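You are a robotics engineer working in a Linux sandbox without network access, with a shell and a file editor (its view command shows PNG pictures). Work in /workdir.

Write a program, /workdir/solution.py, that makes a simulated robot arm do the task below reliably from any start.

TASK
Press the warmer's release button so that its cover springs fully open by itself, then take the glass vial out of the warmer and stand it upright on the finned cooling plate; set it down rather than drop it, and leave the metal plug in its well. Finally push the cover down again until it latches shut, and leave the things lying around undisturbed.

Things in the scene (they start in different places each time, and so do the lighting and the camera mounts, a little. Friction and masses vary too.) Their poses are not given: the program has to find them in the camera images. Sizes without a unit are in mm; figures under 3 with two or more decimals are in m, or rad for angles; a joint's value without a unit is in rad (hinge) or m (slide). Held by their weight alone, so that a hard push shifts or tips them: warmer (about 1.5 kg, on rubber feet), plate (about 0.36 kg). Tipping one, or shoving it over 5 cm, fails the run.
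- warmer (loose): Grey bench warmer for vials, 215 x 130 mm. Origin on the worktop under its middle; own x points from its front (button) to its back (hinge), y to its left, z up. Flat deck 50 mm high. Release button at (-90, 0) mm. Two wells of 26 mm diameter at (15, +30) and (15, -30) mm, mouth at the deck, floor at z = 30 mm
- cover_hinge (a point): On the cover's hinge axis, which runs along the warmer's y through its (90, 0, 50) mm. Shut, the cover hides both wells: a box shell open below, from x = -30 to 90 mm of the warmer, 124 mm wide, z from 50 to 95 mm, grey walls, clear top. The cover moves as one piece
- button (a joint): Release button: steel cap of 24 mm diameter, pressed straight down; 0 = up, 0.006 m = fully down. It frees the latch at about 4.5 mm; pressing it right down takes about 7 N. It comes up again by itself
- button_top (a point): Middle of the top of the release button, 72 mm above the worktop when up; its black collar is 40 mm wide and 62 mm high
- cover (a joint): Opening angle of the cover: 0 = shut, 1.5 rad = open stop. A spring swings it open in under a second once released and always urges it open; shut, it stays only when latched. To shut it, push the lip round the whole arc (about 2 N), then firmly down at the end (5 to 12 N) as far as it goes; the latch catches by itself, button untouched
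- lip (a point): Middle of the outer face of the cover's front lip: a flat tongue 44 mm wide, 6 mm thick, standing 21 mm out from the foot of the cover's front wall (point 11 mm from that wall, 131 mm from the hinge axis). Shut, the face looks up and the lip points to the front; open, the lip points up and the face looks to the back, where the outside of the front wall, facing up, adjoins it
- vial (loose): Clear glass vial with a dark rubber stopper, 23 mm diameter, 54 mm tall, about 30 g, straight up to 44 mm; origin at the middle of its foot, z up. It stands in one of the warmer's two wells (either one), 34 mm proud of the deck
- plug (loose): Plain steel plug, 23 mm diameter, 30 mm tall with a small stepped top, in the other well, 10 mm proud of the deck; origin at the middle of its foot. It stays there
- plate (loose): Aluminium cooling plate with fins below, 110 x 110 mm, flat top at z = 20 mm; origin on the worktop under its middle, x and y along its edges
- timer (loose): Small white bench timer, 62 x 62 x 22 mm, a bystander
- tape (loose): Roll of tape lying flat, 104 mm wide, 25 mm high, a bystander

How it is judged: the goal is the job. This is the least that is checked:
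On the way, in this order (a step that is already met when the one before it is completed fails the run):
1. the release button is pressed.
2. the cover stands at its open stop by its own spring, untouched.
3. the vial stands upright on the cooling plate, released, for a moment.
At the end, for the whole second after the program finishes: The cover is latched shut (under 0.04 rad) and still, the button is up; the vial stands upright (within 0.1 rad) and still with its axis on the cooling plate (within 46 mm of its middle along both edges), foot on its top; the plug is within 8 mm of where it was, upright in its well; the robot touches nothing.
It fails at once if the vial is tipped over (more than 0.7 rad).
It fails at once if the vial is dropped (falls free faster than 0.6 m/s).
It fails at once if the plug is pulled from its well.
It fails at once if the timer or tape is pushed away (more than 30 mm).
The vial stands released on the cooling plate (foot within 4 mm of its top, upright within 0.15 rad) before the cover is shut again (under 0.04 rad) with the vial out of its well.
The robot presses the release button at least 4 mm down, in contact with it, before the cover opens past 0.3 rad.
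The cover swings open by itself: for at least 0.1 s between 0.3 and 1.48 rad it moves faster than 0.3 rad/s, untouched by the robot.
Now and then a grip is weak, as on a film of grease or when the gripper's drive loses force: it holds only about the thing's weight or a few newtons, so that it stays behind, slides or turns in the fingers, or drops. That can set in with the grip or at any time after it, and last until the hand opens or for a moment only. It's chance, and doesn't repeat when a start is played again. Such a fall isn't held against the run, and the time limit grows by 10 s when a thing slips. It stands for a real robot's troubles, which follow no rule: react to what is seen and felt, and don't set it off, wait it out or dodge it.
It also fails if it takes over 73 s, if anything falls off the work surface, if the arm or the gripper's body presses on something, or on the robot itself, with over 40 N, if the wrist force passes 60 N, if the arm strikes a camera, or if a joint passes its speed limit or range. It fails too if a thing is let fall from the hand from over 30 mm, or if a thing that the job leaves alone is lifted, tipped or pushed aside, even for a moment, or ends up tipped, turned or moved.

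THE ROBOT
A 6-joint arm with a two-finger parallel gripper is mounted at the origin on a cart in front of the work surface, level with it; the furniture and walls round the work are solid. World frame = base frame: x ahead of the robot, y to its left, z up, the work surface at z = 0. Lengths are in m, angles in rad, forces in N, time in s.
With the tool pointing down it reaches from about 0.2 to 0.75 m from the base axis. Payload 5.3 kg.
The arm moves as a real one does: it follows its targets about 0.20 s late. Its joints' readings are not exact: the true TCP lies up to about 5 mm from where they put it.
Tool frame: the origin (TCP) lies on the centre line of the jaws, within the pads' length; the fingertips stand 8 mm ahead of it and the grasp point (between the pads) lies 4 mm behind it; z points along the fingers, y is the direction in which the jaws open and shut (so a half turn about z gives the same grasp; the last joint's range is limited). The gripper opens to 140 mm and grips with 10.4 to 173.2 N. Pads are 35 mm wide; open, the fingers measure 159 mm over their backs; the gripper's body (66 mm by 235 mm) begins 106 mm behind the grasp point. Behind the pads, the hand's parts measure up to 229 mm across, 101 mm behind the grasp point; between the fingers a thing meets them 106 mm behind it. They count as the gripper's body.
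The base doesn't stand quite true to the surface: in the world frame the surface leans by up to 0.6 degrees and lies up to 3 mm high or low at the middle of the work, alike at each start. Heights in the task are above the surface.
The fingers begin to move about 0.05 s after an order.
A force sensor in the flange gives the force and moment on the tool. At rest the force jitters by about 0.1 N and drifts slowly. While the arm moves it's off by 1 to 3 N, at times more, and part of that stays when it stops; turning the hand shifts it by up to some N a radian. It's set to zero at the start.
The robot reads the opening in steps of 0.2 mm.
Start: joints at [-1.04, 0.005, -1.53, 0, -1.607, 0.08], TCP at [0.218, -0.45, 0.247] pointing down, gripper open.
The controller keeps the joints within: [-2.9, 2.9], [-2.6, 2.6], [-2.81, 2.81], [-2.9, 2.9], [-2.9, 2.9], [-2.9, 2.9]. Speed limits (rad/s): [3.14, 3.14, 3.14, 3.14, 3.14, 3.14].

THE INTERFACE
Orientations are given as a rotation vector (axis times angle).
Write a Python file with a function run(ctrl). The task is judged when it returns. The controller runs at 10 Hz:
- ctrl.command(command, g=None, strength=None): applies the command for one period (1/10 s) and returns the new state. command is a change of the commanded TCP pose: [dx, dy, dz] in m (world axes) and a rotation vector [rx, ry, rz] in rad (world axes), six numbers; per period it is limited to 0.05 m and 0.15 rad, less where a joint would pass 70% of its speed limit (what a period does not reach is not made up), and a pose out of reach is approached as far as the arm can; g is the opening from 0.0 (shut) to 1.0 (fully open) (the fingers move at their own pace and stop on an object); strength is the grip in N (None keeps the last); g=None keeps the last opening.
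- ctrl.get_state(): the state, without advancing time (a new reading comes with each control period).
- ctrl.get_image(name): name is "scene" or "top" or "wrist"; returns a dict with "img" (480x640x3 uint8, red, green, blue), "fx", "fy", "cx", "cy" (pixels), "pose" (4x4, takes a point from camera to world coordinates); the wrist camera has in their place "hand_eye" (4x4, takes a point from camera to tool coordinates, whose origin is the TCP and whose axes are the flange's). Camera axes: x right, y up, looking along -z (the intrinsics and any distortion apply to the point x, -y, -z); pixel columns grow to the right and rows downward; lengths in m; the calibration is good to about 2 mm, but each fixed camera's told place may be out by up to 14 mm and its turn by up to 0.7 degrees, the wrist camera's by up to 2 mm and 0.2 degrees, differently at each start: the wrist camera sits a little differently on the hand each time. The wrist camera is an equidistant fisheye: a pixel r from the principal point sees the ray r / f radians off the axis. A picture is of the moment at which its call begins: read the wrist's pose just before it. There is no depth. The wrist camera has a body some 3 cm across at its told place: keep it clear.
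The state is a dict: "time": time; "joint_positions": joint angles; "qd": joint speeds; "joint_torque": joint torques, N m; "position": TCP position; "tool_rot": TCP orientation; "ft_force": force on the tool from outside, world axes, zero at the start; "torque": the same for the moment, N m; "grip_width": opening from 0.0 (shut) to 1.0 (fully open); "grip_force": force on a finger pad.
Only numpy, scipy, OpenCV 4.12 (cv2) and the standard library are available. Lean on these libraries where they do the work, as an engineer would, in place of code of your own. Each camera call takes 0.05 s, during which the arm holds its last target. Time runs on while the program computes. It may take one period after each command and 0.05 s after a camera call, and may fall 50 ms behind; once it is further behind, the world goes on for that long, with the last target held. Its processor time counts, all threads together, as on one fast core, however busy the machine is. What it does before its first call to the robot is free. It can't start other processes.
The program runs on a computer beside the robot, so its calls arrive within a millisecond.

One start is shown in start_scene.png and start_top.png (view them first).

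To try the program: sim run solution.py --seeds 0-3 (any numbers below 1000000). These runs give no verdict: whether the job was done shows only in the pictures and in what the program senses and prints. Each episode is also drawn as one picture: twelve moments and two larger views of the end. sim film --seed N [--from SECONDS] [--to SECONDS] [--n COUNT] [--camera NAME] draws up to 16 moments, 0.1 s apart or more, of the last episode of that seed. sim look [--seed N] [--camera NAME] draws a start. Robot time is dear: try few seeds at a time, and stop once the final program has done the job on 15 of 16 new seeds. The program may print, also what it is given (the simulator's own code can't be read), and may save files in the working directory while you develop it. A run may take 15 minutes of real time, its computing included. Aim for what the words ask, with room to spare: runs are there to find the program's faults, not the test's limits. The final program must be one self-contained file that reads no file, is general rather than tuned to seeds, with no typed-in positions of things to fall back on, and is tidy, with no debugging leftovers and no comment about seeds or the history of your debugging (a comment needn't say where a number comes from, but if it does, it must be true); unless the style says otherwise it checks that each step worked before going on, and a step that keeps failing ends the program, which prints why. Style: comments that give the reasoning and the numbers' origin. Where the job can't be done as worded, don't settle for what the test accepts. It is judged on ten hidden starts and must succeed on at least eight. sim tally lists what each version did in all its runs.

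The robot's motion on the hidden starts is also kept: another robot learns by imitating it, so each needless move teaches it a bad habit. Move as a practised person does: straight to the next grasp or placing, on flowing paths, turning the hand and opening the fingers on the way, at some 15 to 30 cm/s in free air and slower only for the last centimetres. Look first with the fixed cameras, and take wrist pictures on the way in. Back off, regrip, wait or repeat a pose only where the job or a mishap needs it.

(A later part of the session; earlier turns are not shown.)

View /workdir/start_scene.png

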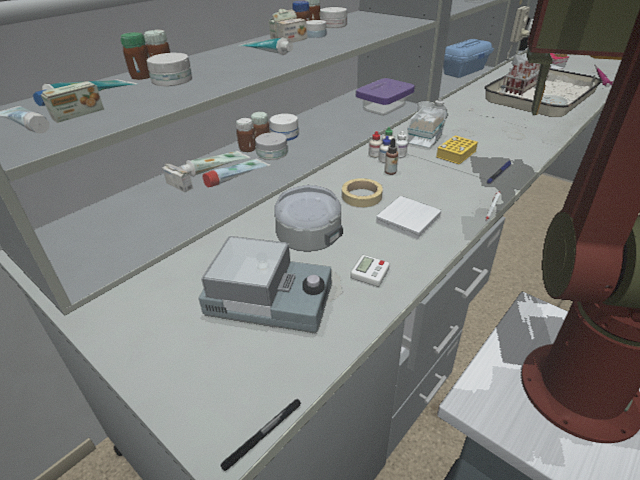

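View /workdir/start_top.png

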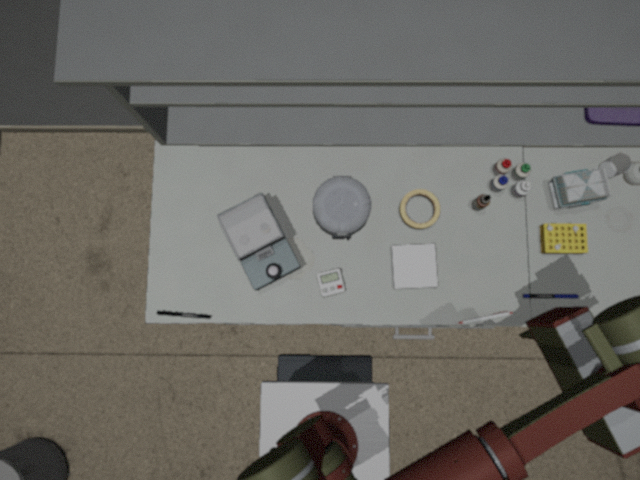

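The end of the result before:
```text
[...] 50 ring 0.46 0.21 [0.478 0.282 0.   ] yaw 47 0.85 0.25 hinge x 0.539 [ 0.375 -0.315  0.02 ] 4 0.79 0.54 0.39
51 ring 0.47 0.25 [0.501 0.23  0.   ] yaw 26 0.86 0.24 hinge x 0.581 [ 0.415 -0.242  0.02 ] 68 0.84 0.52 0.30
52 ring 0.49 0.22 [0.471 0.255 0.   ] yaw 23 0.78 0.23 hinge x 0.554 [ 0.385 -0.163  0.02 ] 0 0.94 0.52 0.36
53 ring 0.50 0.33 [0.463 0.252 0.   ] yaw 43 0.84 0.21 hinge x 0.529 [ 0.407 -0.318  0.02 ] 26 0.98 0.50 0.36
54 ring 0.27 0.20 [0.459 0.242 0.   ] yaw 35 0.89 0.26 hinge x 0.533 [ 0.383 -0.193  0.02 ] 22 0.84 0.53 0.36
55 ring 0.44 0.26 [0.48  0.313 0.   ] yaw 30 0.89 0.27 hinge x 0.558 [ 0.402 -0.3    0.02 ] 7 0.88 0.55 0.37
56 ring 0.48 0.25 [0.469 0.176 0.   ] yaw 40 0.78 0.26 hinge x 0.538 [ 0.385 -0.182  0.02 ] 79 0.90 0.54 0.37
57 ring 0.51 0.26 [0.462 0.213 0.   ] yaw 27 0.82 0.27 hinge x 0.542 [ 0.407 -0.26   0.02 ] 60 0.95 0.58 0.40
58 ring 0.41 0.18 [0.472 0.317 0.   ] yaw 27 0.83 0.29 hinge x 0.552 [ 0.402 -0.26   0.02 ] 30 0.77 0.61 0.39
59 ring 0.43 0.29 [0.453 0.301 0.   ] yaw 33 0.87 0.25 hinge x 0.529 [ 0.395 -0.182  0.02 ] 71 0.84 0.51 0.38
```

```bash
cd /workdir; cat > dev/rec.py <<'E'

# ---- development recorder ----
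import pickle as _pk, time as _tm
_run = run
class _Rec:
    def __init__(s, c): s.c=c; s.log=[]; s.shots=[]
    def get_state(s): return s.c.get_state()
    def command(s, d, g=None, strength=None):
        st=s.c.command(d, g=g, strength=strength); s.log.append((np.array(d),g,strength,st)); return st
    def get_image(s, n):
        st=s.c.get_state(); im=s.c.get_image(n); s.shots.append((n,st,im)); return im
def run(ctrl):
    r=_Rec(ctrl)
    try: _run(r)
    finally:
        f='/workdir/data/run_%d.pk'%(_tm.time()*10%1e7); _pk.dump((r.log,r.shots),open(f,'wb')); print(f)
E
python3 - <<'E'
t=open('/workdir/dev/top.py').read().split("if __name__")[0]
t+='''
class Wrist(View):
    def __init__(s,shot,st):
        T=np.eye(4);T[:3,:3]=Rot.from_rotvec(st['tool_rot']).as_matrix();T[:3,3]=st['position']
        View.__init__(s,dict(shot,pose=T@shot['hand_eye']))
    def project(s,P):
        p=(P-s.o)@s.R*[1,-1,-1];r=np.hypot(p[...,0],p[...,1])+1e-9
        return p[...,:2]*(np.arctan2(r,p[...,2])/r)[...,None]*s.f+s.c
def run(ctrl):
    np.set_printoptions(precision=4,suppress=True)
    st=ctrl.get_state();v=View(ctrl.get_image('top'));ctrl.get_image('scene')
    b,_,_=ring(v,(.5,0),(.25,.55),.002);(sc,yaw,o),_=yawfind(v,b)
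    R=Rot.from_rotvec(st['tool_rot']).as_matrix()
    cur=[np.r_[st['position'],np.arctan2(R[1,0],R[0,0])]]
    def go(p,T,g=None,look=0):
        a=cur[0];n=int(T*10)
        for k in range(1,n+1):
            u=k/n;q=a+(np.array(p)-a)*(3*u*u-2*u**3);d=q-cur[0];cur[0]=q
            s=ctrl.command([*d[:3],0,0,d[3]],g=g)
            if look and k%look==0: ctrl.get_image('wrist')
        return s
    go([b[0],b[1],.14,yaw],3.5,0,3);s=go(cur[0],.5)
    w=Wrist(ctrl.get_image('wrist'),s);b2,s1,s2=ring(w,b[:2],(.06,.06),.001);print(b,b2,s1,s2,s['position'],cur[0])
    go([b2[0],b2[1],.09,yaw],1,0,3);s=go(cur[0],.4);ctrl.get_image('wrist');f0=s['ft_force']
    for k in range(25):
        s=go(cur[0]-[0,0,.001,0],.1);print(cur[0][2],s['position'],s['ft_force']-f0)
        if s['ft_force'][2]-f0[2]>8:break
    for k in range(3): s=go(cur[0],.1);print(cur[0][2],s['position'],s['ft_force']-f0)
    go([b2[0],b2[1],.12,yaw],.8,.35,2);go(cur[0],.6,look=2);ctrl.get_image('scene');ctrl.get_image('top')
    e=np.array([np.cos(yaw),np.sin(yaw)]);n=np.array([-e[1],e[0]])
    go([*(b2[:2]+.105*e+.03*n),.105,yaw],1,look=3);go(cur[0],.4,look=4)
    go([*(b2[:2]+.105*e-.03*n),.105,yaw],.7);go(cur[0],.4,look=4)
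    go([*(b2[:2]+.05*e),.22,yaw-np.pi/2],1.8,0,look=4);go([*(b2[:2]+.19*e),.22,yaw-np.pi/2],1,0,look=4);go(cur[0],.4,look=4)
'''
open('/workdir/dev/x1.py','w').write(t+open('/workdir/dev/rec.py').read())
E
sim run dev/x1.py --seeds 6
```

```text
seed 6: ran (18.02 s, 0.07 s of it while the program computed)
  peaks (forces smoothed over 0.04 s; joint_speed as a share of its limit): {'wrist_N': 24.91, 'joint_speed': 0.4}
  printed:
    [0.416 0.158 0.066] [0.419 0.163 0.066] 0.7995526 0.16264218 [0.416  0.1577 0.1405] [0.416  0.158  0.14   0.5984]
    0.089 [0.4191 0.1628 0.0905] [-0.2925 -0.2877  0.1646]
    0.088 [0.4191 0.1628 0.09  ] [-0.5447 -0.2592  0.1582]
    0.087 [0.4191 0.1628 0.0893] [-0.2764 -0.0771 -0.0153]
    0.086 [0.4191 0.1628 0.0883] [-0.336  -0.0189 -0.2895]
    0.08499999999999999 [0.419  0.1628 0.0873] [-0.181  -0.15   -0.2038]
    0.08399999999999999 [0.419  0.1628 0.0864] [-0.3038 -0.2139  0.4318]
    0.08299999999999999 [0.419  0.1628 0.0854] [-0.554  -0.0542  0.4987]
    0.08199999999999999 [0.419  0.1628 0.0844] [-0.5135 -0.6003  0.277 ]
    0.08099999999999999 [0.419  0.1628 0.0834] [-0.4808 -0.0599  0.4   ]
    0.07999999999999999 [0.419  0.1628 0.0824] [-0.4679 -0.3197  0.5104]
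    0.07899999999999999 [0.419  0.1628 0.0814] [-0.1474 -0.6115  0.4101]
    0.07799999999999999 [0.4191 0.1628 0.0804] [-0.5049 -0.7422  0.0568]
    0.07699999999999999 [0.4191 0.1628 0.0796] [-0.9303 -0.6228  3.7345]
    0.07599999999999998 [0.4191 0.1628 0.0787] [-1.2975 -0.7152  4.7413]
    0.07499999999999998 [0.419  0.1628 0.0776] [-1.8561 -0.707   5.4915]
    0.07399999999999998 [0.419  0.1628 0.0766] [-1.92   -0.8542  5.8113]
    0.07299999999999998 [0.419  0.1628 0.0756] [-2.5879 -1.2288  6.0755]
    0.07199999999999998 [0.419  0.1628 0.0746] [-2.2596 -0.9075  6.0013]
    0.07099999999999998 [0.419  0.1628 0.0737] [-3.6634 -1.6002 12.6278]
    0.07099999999999998 [0.419  0.1628 0.0736] [-6.0033 -2.2795 19.2981]
    0.07099999999999998 [0.419  0.1628 0.0735] [-7.376  -2.6347 22.1217]
    0.07099999999999998 [0.4191 0.1628 0.0735] [-7.8896 -2.7418 24.2749]
    /workdir/data/run_2179711.pk
seed 6 drawn, picture: /workdir/pics/film_2_6.png
1 run
```

View /workdir/pics/film_2_6.png

```bash
cd /workdir; cat > dev/mont.py <<'E'
import pickle,sys,cv2,numpy as np
log,shots=pickle.load(open(sys.argv[1],'rb'))
idx=eval(sys.argv[2]) if len(sys.argv)>2 else range(len(shots))
sc=float(sys.argv[3]) if len(sys.argv)>3 else .5
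I=[]
for i in idx:
    n,st,im=shots[i];a=cv2.resize(im['img'][...,::-1].copy(),None,fx=sc,fy=sc,interpolation=cv2.INTER_AREA if sc<1 else cv2.INTER_CUBIC);cv2.putText(a,f"{i} t={st['time']:.1f}",(3,a.shape[0]-6),0,.5,(0,255,255),1);I.append(a)
c=max(1,int(1600/I[0].shape[1]))
while len(I)%c:I.append(I[0]*0)
cv2.imwrite('m.png',np.vstack([np.hstack(I[i:i+c]) for i in range(0,len(I),c)]))
E
python3 dev/mont.py data/run_2179711.pk
```

View /workdir/m.png

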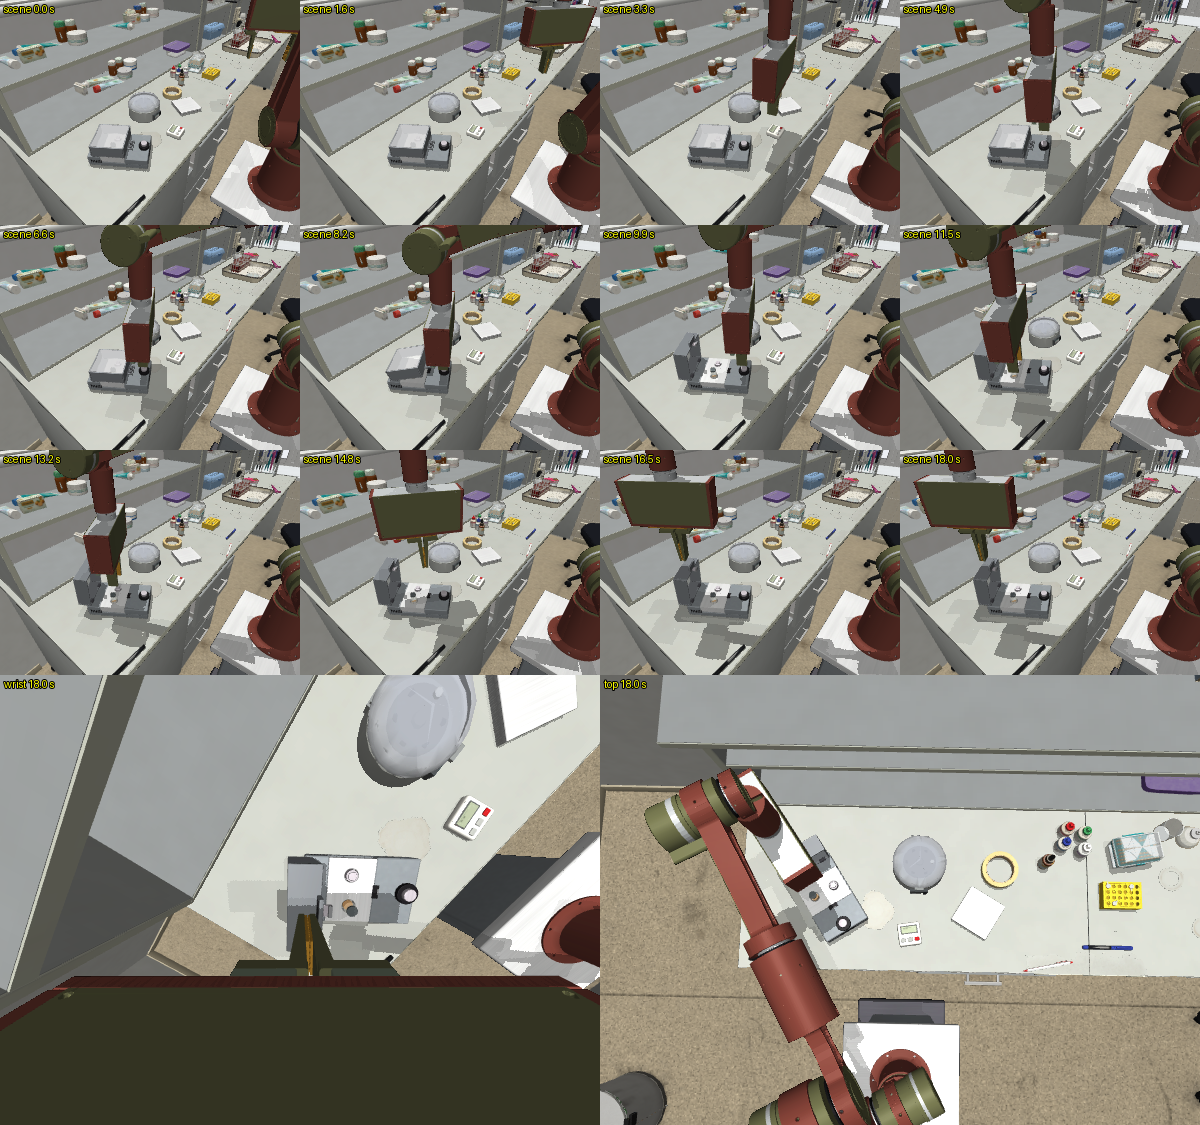

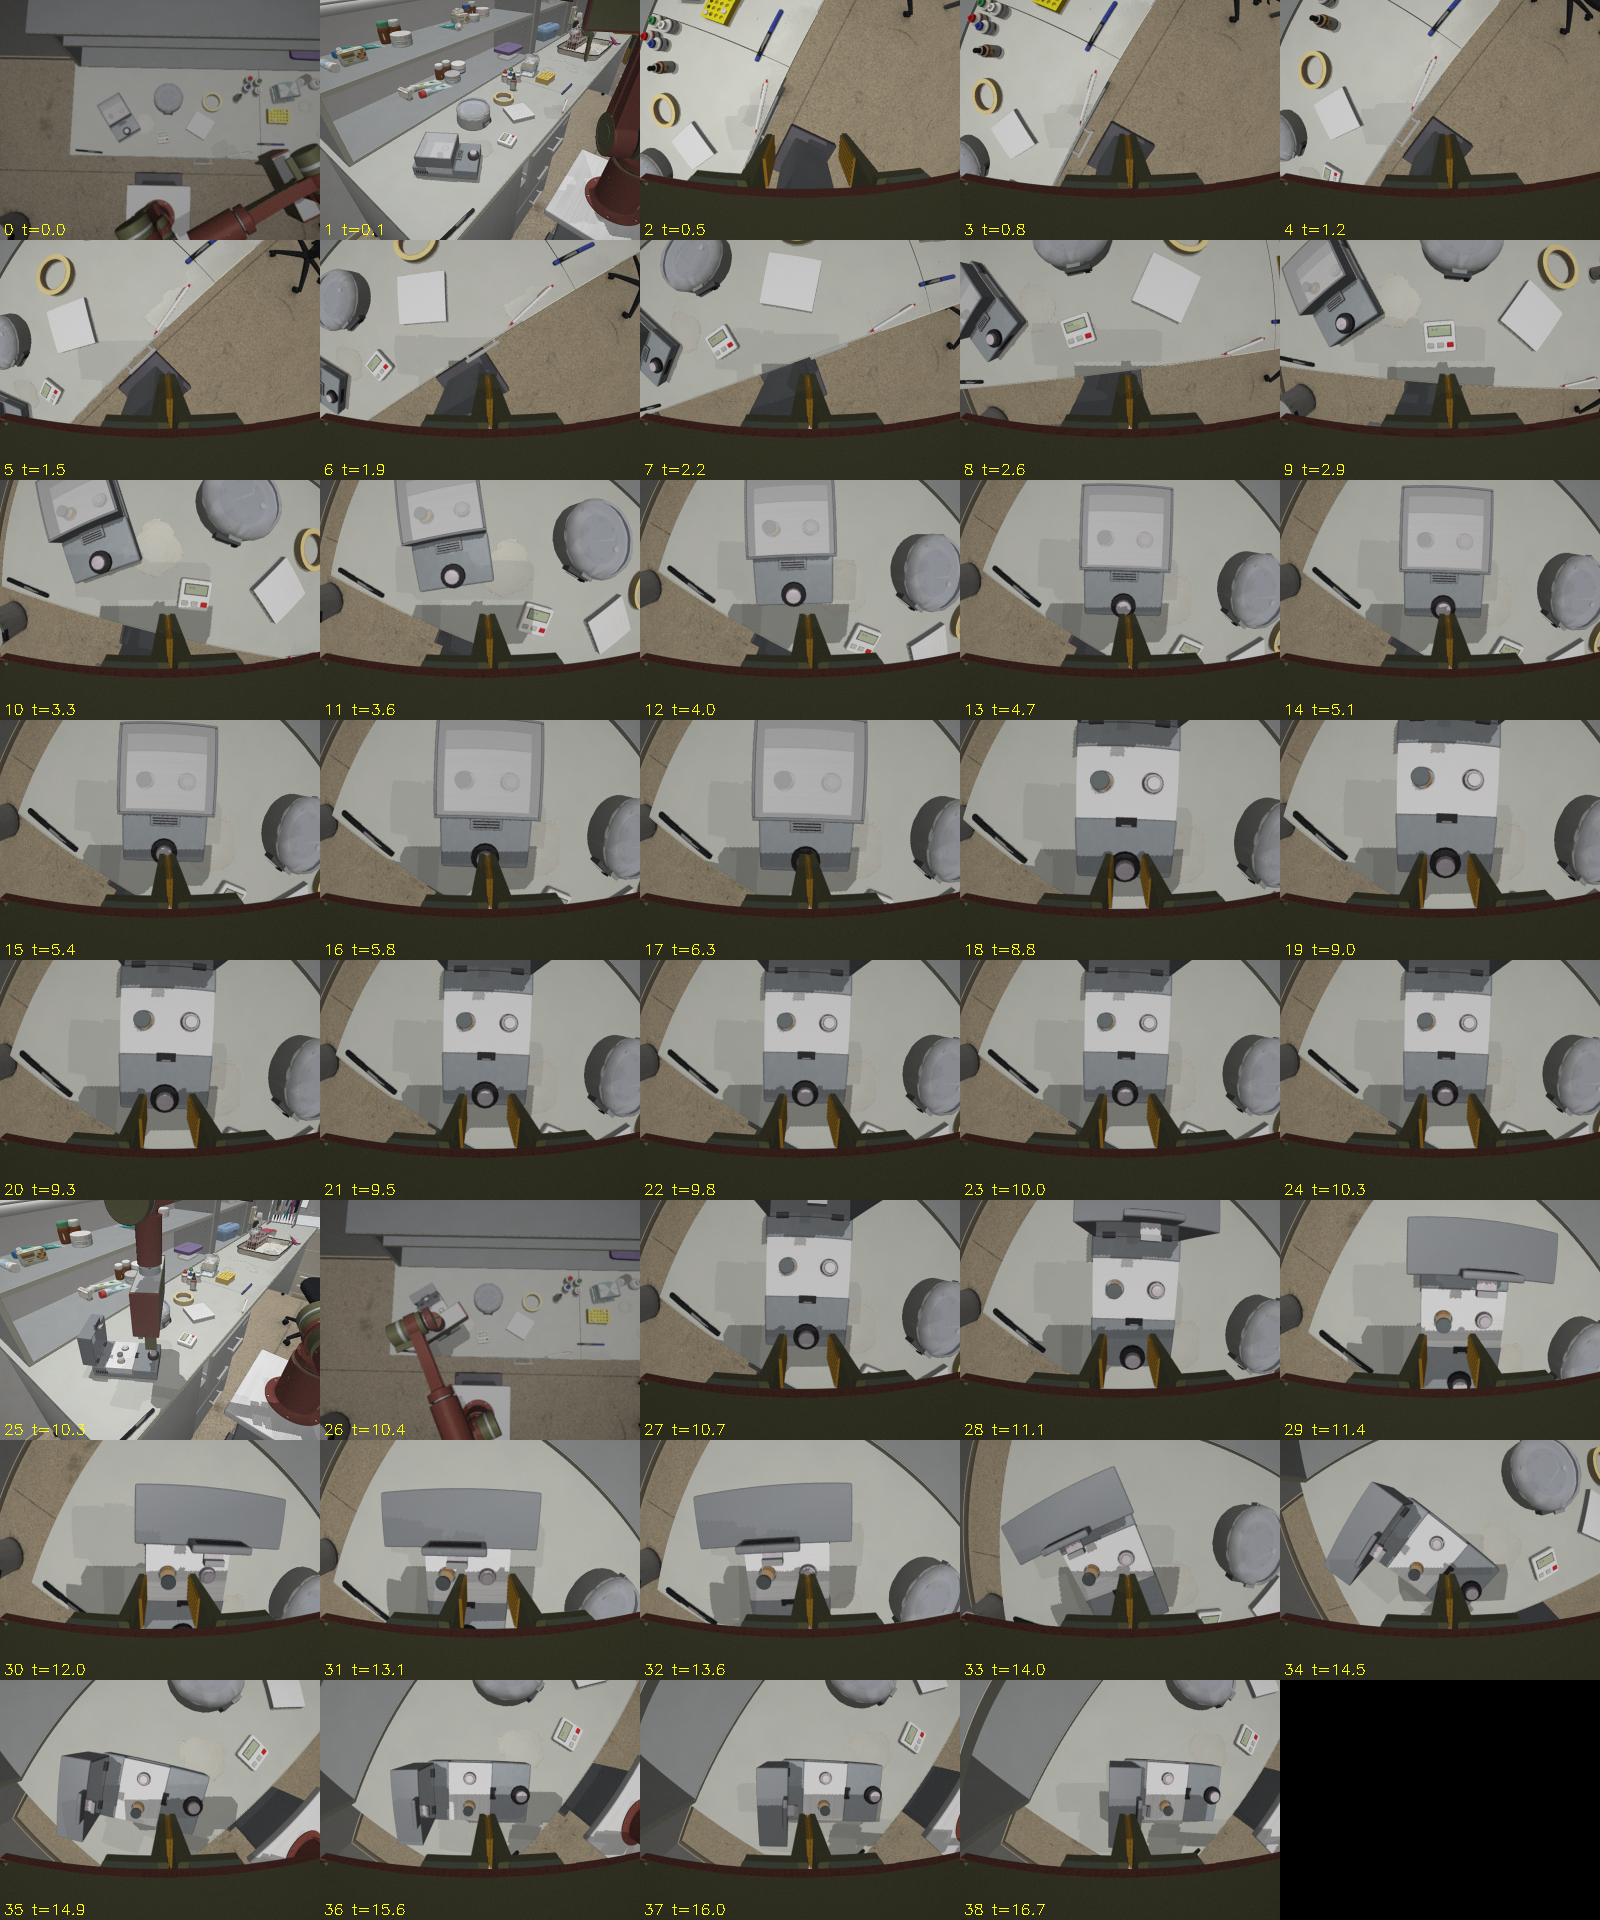

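```bash
cd /workdir; cat > dev/v.py <<'E'
import pickle,cv2,numpy as np
log,shots=pickle.load(open('data/run_2179711.pk','rb'))
def c(i,x,y,w=260,h=330,f=3): return cv2.resize(shots[i][2]['img'][y:y+h,x:x+w,::-1],None,fx=f,fy=f,interpolation=cv2.INTER_CUBIC)
cv2.imwrite('m.png',np.vstack([np.hstack([c(12,190,0),c(24,190,0)]),np.hstack([c(30,240,150,h=240),c(37,200,150,h=240)])]))
np.set_printoptions(precision=4,suppress=True,linewidth=200)
p=np.array([0.218,-0.45,0.247])
for d,g,s,st in log[:48]:
    p=p+d[:3];print('%.2f'%st['time'],p,st['position'],st['ft_force'].round(1),st['grip_width'])
E
python3 dev/v.py
```

View /workdir/m.png

```text
0.27 [ 0.2185 -0.4485  0.2467] [ 0.2178 -0.4498  0.246 ] [-0.1  0.2  0. ] 0.9541411261582324
0.37 [ 0.2199 -0.4443  0.246 ] [ 0.2178 -0.4498  0.246 ] [-0.1  0.1  0. ] 0.7690092658588739
0.47 [ 0.2221 -0.4374  0.2448] [ 0.2183 -0.4477  0.2459] [-0.4 -1.2 -0.2] 0.55856022808268
0.62 [ 0.2252 -0.428   0.2432] [ 0.22   -0.44    0.2447] [-0.1 -1.2  0.6] 0.23734853884533144
0.72 [ 0.229  -0.4163  0.2411] [ 0.2224 -0.4337  0.2437] [-0.3 -0.9  0.7] 0.04746970776906628
0.82 [ 0.2335 -0.4025  0.2387] [ 0.2257 -0.4248  0.2422] [-1.5 -0.9  0.1] 0.006329294369208838
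0.97 [ 0.2386 -0.3868  0.236 ] [ 0.2312 -0.4091  0.2397] [-1.4 -0.2 -0.1] 0.003164647184604419
1.07 [ 0.2443 -0.3693  0.2329] [ 0.2352 -0.3976  0.2376] [-1.4 -1.3 -0.3] 0.003164647184604419
1.17 [ 0.2506 -0.3501  0.2296] [ 0.2401 -0.383   0.2351] [-0.8 -0.4  0.9] 0.003164647184604419
1.32 [ 0.2573 -0.3295  0.226 ] [ 0.2477 -0.3599  0.2312] [-1.1 -0.4  0.5] 0.003164647184604419
1.42 [ 0.2644 -0.3076  0.2222] [ 0.253  -0.3443  0.2284] [-2.2 -0.5  0.5] 0.003164647184604419
1.52 [ 0.2719 -0.2847  0.2182] [ 0.2593 -0.3254  0.2251] [-2.1 -1.8  0.9] 0.003164647184604419
1.67 [ 0.2797 -0.2607  0.214 ] [ 0.2685 -0.297   0.2203] [-3.5 -0.5  0.3] 0.003164647184604419
1.77 [ 0.2878 -0.2361  0.2097] [ 0.2747 -0.2783  0.217 ] [-2.9 -0.5  0.3] 0.003164647184604419
1.87 [ 0.296  -0.2108  0.2053] [ 0.282  -0.2566  0.2132] [-3.4 -0.7  0.4] 0.003164647184604419
2.02 [ 0.3044 -0.1851  0.2008] [ 0.2922 -0.2248  0.2076] [-3.1  0.1 -0.3] 0.003164647184604419
2.12 [ 0.3129 -0.1591  0.1963] [ 0.299  -0.2044  0.204 ] [-4.1 -0.8 -0.3] 0.003164647184604419
2.22 [ 0.3214 -0.1331  0.1917] [ 0.3067 -0.1812  0.2   ] [-2.8 -0.7 -0.9] 0.003164647184604419
2.37 [ 0.3298 -0.1071  0.1872] [ 0.3173 -0.148   0.1941] [-5.1 -0.1 -0.5] 0.003164647184604419
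2.47 [ 0.3382 -0.0814  0.1827] [ 0.3242 -0.1271  0.1905] [-4.6 -0.7  1. ] 0.003164647184604419
2.57 [ 0.3464 -0.0562  0.1783] [ 0.3319 -0.1039  0.1865] [-3.7 -1.2  0.4] 0.003164647184604419
2.72 [ 0.3545 -0.0315  0.174 ] [ 0.3427 -0.0712  0.1826] [-4.3 -1.  -0.3] 0.003164647184604419
2.82 [ 0.3623 -0.0076  0.1698] [ 0.3494 -0.051   0.18  ] [-5.5 -2.4  1.6] 0.003164647184604419
2.92 [0.3698 0.0154 0.1658] [ 0.3559 -0.029   0.1755] [-5.5 -1.8 -0.9] 0.003164647184604419
3.07 [0.3769 0.0373 0.162 ] [0.3627 0.0011 0.1672] [-5.9 -1.5 -0.2] 0.003164647184604419
3.17 [0.3836 0.0579 0.1584] [0.3681 0.0192 0.1637] [-5.8 -1.4  0.4] 0.003164647184604419
3.27 [0.3899 0.077  0.1551] [0.3745 0.0384 0.1604] [-6.5 -2.8  0.6] 0.003164647184604419
3.42 [0.3956 0.0946 0.152 ] [0.3827 0.0642 0.156 ] [-6.6 -1.7  0.9] 0.003164647184604419
3.52 [0.4007 0.1103 0.1492] [0.3875 0.0792 0.1535] [-5.6 -3.6 -1.1] 0.003164647184604419
3.62 [0.4052 0.1241 0.1468] [0.3925 0.0945 0.1509] [-6.5 -2.9  0.3] 0.003164647184604419
3.77 [0.409  0.1358 0.1448] [0.3996 0.1143 0.1479] [-6.9 -3.2  0.5] 0.003164647184604419
3.87 [0.4121 0.1452 0.1432] [0.4041 0.1253 0.1463] [-6.4 -2.9 -0.8] 0.003164647184604419
3.97 [0.4144 0.1521 0.142 ] [0.4081 0.1355 0.1445] [-6.2 -2.1 -0.1] 0.003164647184604419
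4.12 [0.4157 0.1563 0.1412] [0.4123 0.147  0.1423] [-6.6 -3.  -0.2] 0.003164647184604419
4.22 [0.4162 0.1578 0.141 ] [0.4139 0.1518 0.1413] [-6.3 -3.   0.2] 0.003164647184604419
4.32 [0.4162 0.1578 0.141 ] [0.4151 0.155  0.1408] [-6.5 -3.3  0.2] 0.003164647184604419
4.42 [0.4162 0.1578 0.141 ] [0.4156 0.1566 0.1405] [-6.7 -3.4 -0.3] 0.003164647184604419
4.52 [0.4162 0.1578 0.141 ] [0.4159 0.1573 0.1405] [-6.7 -3.9 -0.3] 0.003164647184604419
4.62 [0.4162 0.1578 0.141 ] [0.416  0.1576 0.1405] [-6.7 -3.9  0.1] 0.003164647184604419
4.72 [0.4162 0.1578 0.141 ] [0.416  0.1577 0.1405] [-6.6 -3.8  0.1] 0.003164647184604419
4.87 [0.4163 0.1579 0.1396] [0.4161 0.1578 0.1405] [-6.8 -3.7  0.2] 0.003164647184604419
4.97 [0.4165 0.1583 0.1358] [0.4166 0.1581 0.1402] [-6.8 -3.7  0.2] 0.003164647184604419
5.07 [0.4169 0.1589 0.1302] [0.4182 0.159  0.1395] [-6.9 -3.8  0.4] 0.003164647184604419
5.22 [0.4173 0.1596 0.1234] [0.4193 0.16   0.135 ] [-7.  -3.1  0.5] 0.003164647184604419
5.32 [0.4177 0.1603 0.116 ] [0.4186 0.16   0.1293] [-6.2 -3.2  0.7] 0.003164647184604419
5.42 [0.4182 0.161  0.1086] [0.4183 0.1602 0.1223] [-6.4 -3.5  0.3] 0.003164647184604419
5.57 [0.4186 0.1617 0.1018] [0.4181 0.1608 0.1124] [-6.2 -4.   0.7] 0.003164647184604419
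5.67 [0.4189 0.1623 0.0962] [0.4183 0.1613 0.1067] [-6.4 -3.2  1. ] 0.003164647184604419
```

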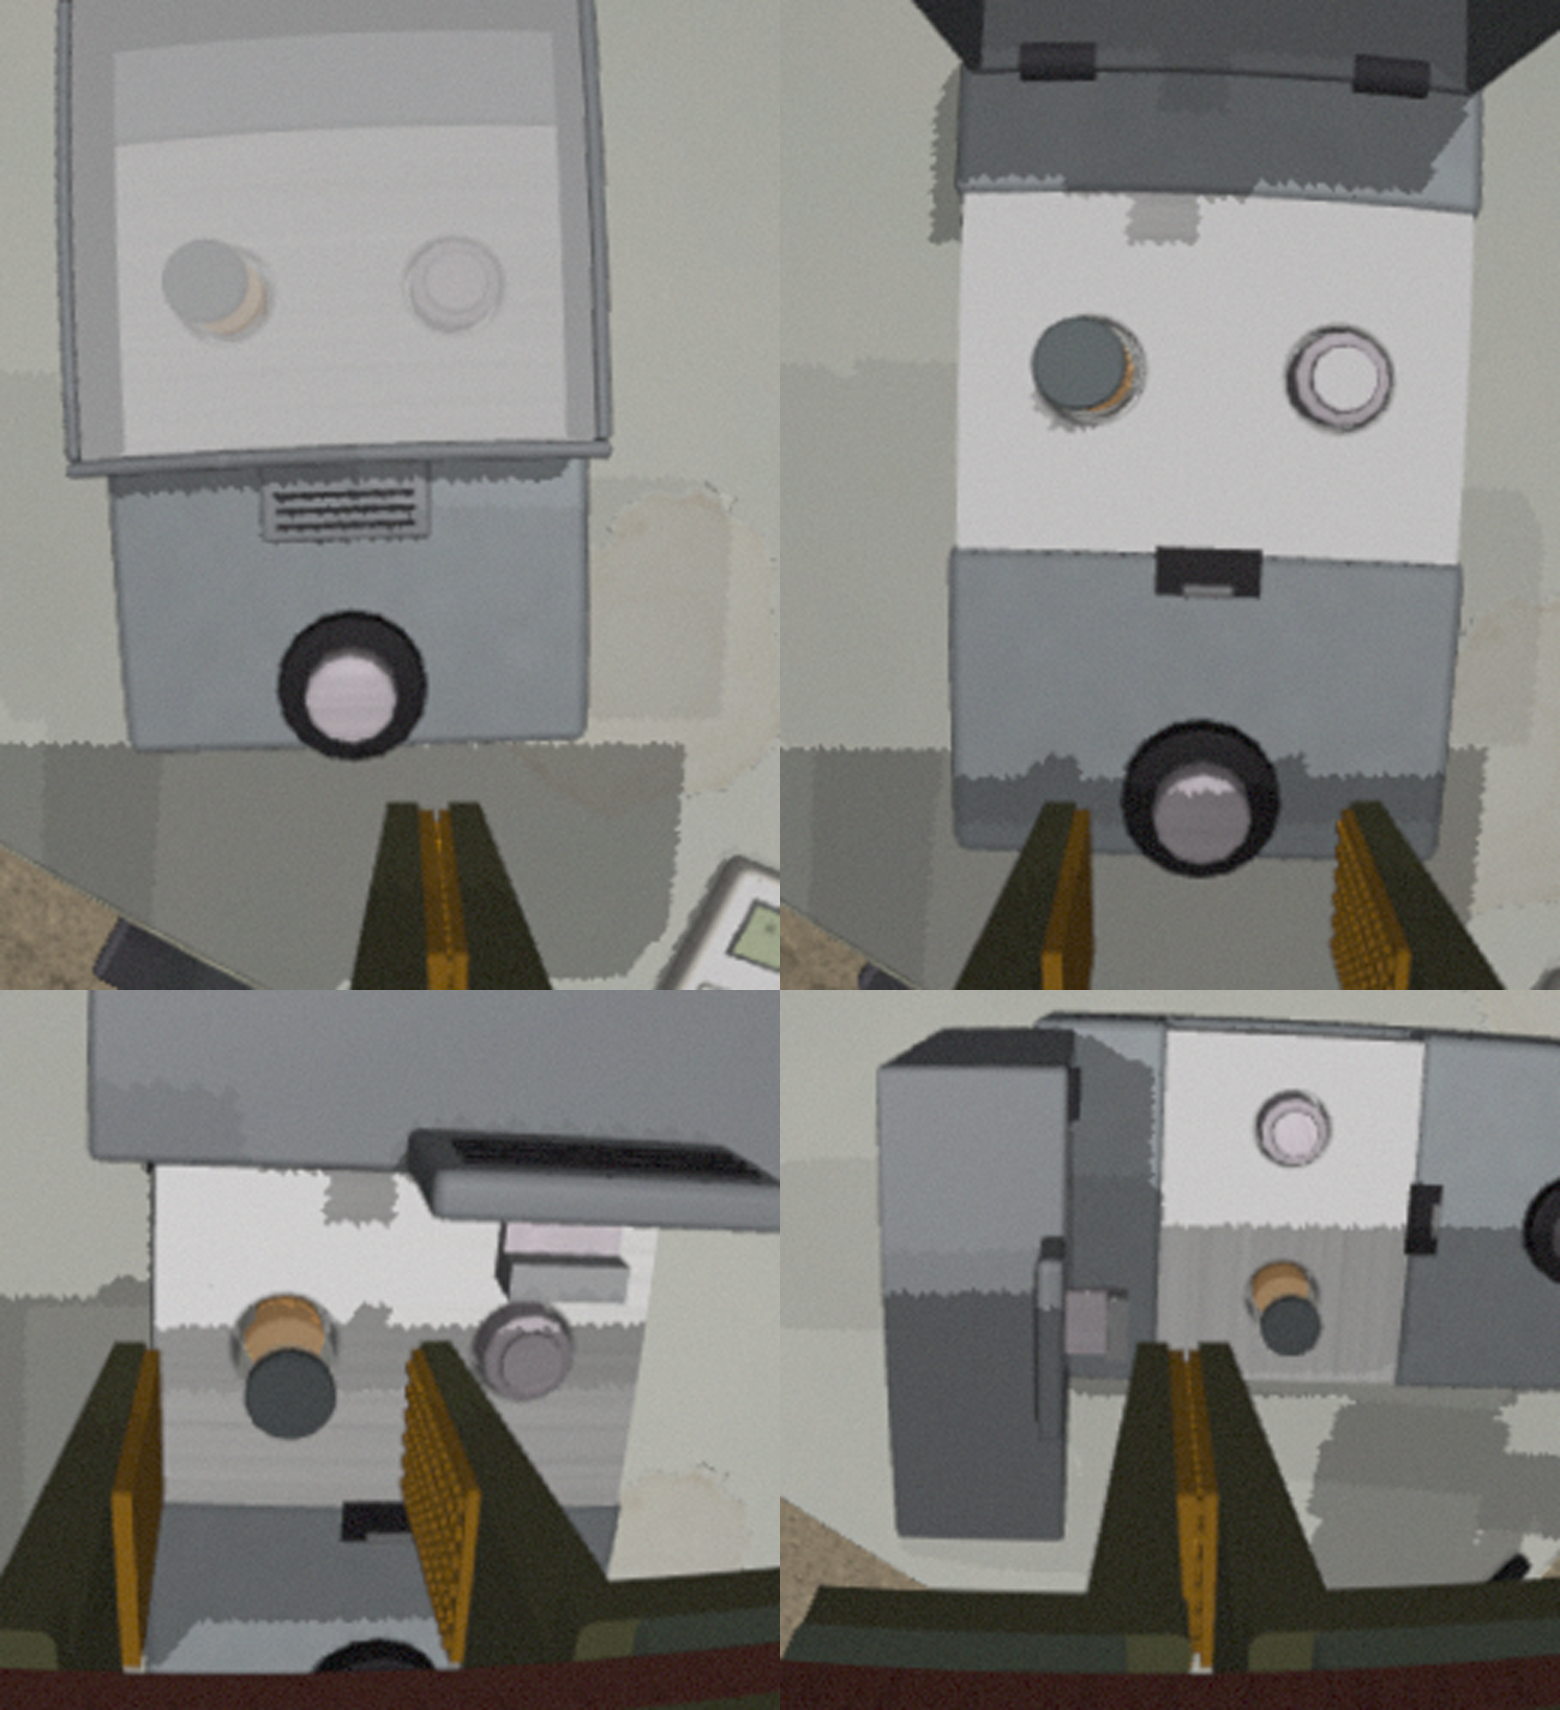

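```bash
cd /workdir; (for s in $(seq 0 59); do p=$(sim look --seed $s --camera scene | awk '{print $2}'); mv $p looks/scene_$s.png; done) 
cat > dev/v.py <<'E'
import pickle,cv2,numpy as np,sys
sys.path.insert(0,'dev')
from x1 import *
log,shots=pickle.load(open('data/run_2179711.pk','rb'))
out=[]
yaw=.5984-.025;R=Rot.from_rotvec([0,0,yaw]).as_matrix();o=np.array([.419,.163,0])+R@[.09,0,0]
for i,z in((12,50),(12,95),(24,50),(37,50)):
    w=Wrist(shots[i][2],shots[i][1])
    x=np.arange(120,-125,-.25);y=np.arange(90,-90,-.25)
    G=np.stack(np.broadcast_arrays(x[:,None],y[None],z),-1)/1e3@R.T+o
    a=cv2.remap(w.img,w.project(G).astype(np.float32),None,cv2.INTER_CUBIC)[...,::-1].copy()
    for v in range(-120,121,10): cv2.line(a,(0,(120-v)*4),(720,(120-v)*4),(0,0,255),1) if v%30==0 else None
    for v in (-65,-30,0,30,65): cv2.line(a,((90-v)*4,0),((90-v)*4,980),(0,0,255),1)
    out.append(a)
cv2.imwrite('m.png',np.vstack([np.hstack(out[:2]),np.hstack(out[2:])]))
w=Wrist(shots[12][2],shots[12][1]);st=shots[12][1];Rt=Rot.from_rotvec(st['tool_rot']).as_matrix()
for p in([.0175,0,.008],[.0175,.0095,.008],[.0175,-.0095,.008],[.0175,0,-.03],[.0175,0,-.04],[.033,0,-.11],[.033,.1,-.11]):print(p,w.project(Rt@p+st['position']))
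print(shots[12][2]['hand_eye'])
E
python3 dev/v.py
```

View /workdir/m.png

```text
[0.0175, 0, 0.008] [332.70015367 267.22068772]
[0.0175, 0.0095, 0.008] [348.56671945 267.17704256]
[0.0175, -0.0095, 0.008] [316.79141614 267.23261924]
[0.0175, 0, -0.03] [334.90807958 293.87402552]
[0.0175, 0, -0.04] [335.62539537 302.61798251]
[0.033, 0, -0.11] [344.94544217 360.02960536]
[0.033, 0.1, -0.11] [612.53562097 335.10594247]
[[-2.11127493e-04  9.58149479e-01  2.86268286e-01  9.58439008e-02]
 [ 9.99999929e-01  2.91761412e-04 -2.39019023e-04 -6.89781381e-03]
 [-3.12537992e-04  2.86268216e-01 -9.58149472e-01 -1.99780771e-01]
 [ 0.00000000e+00  0.00000000e+00  0.00000000e+00  1.00000000e+00]]
```

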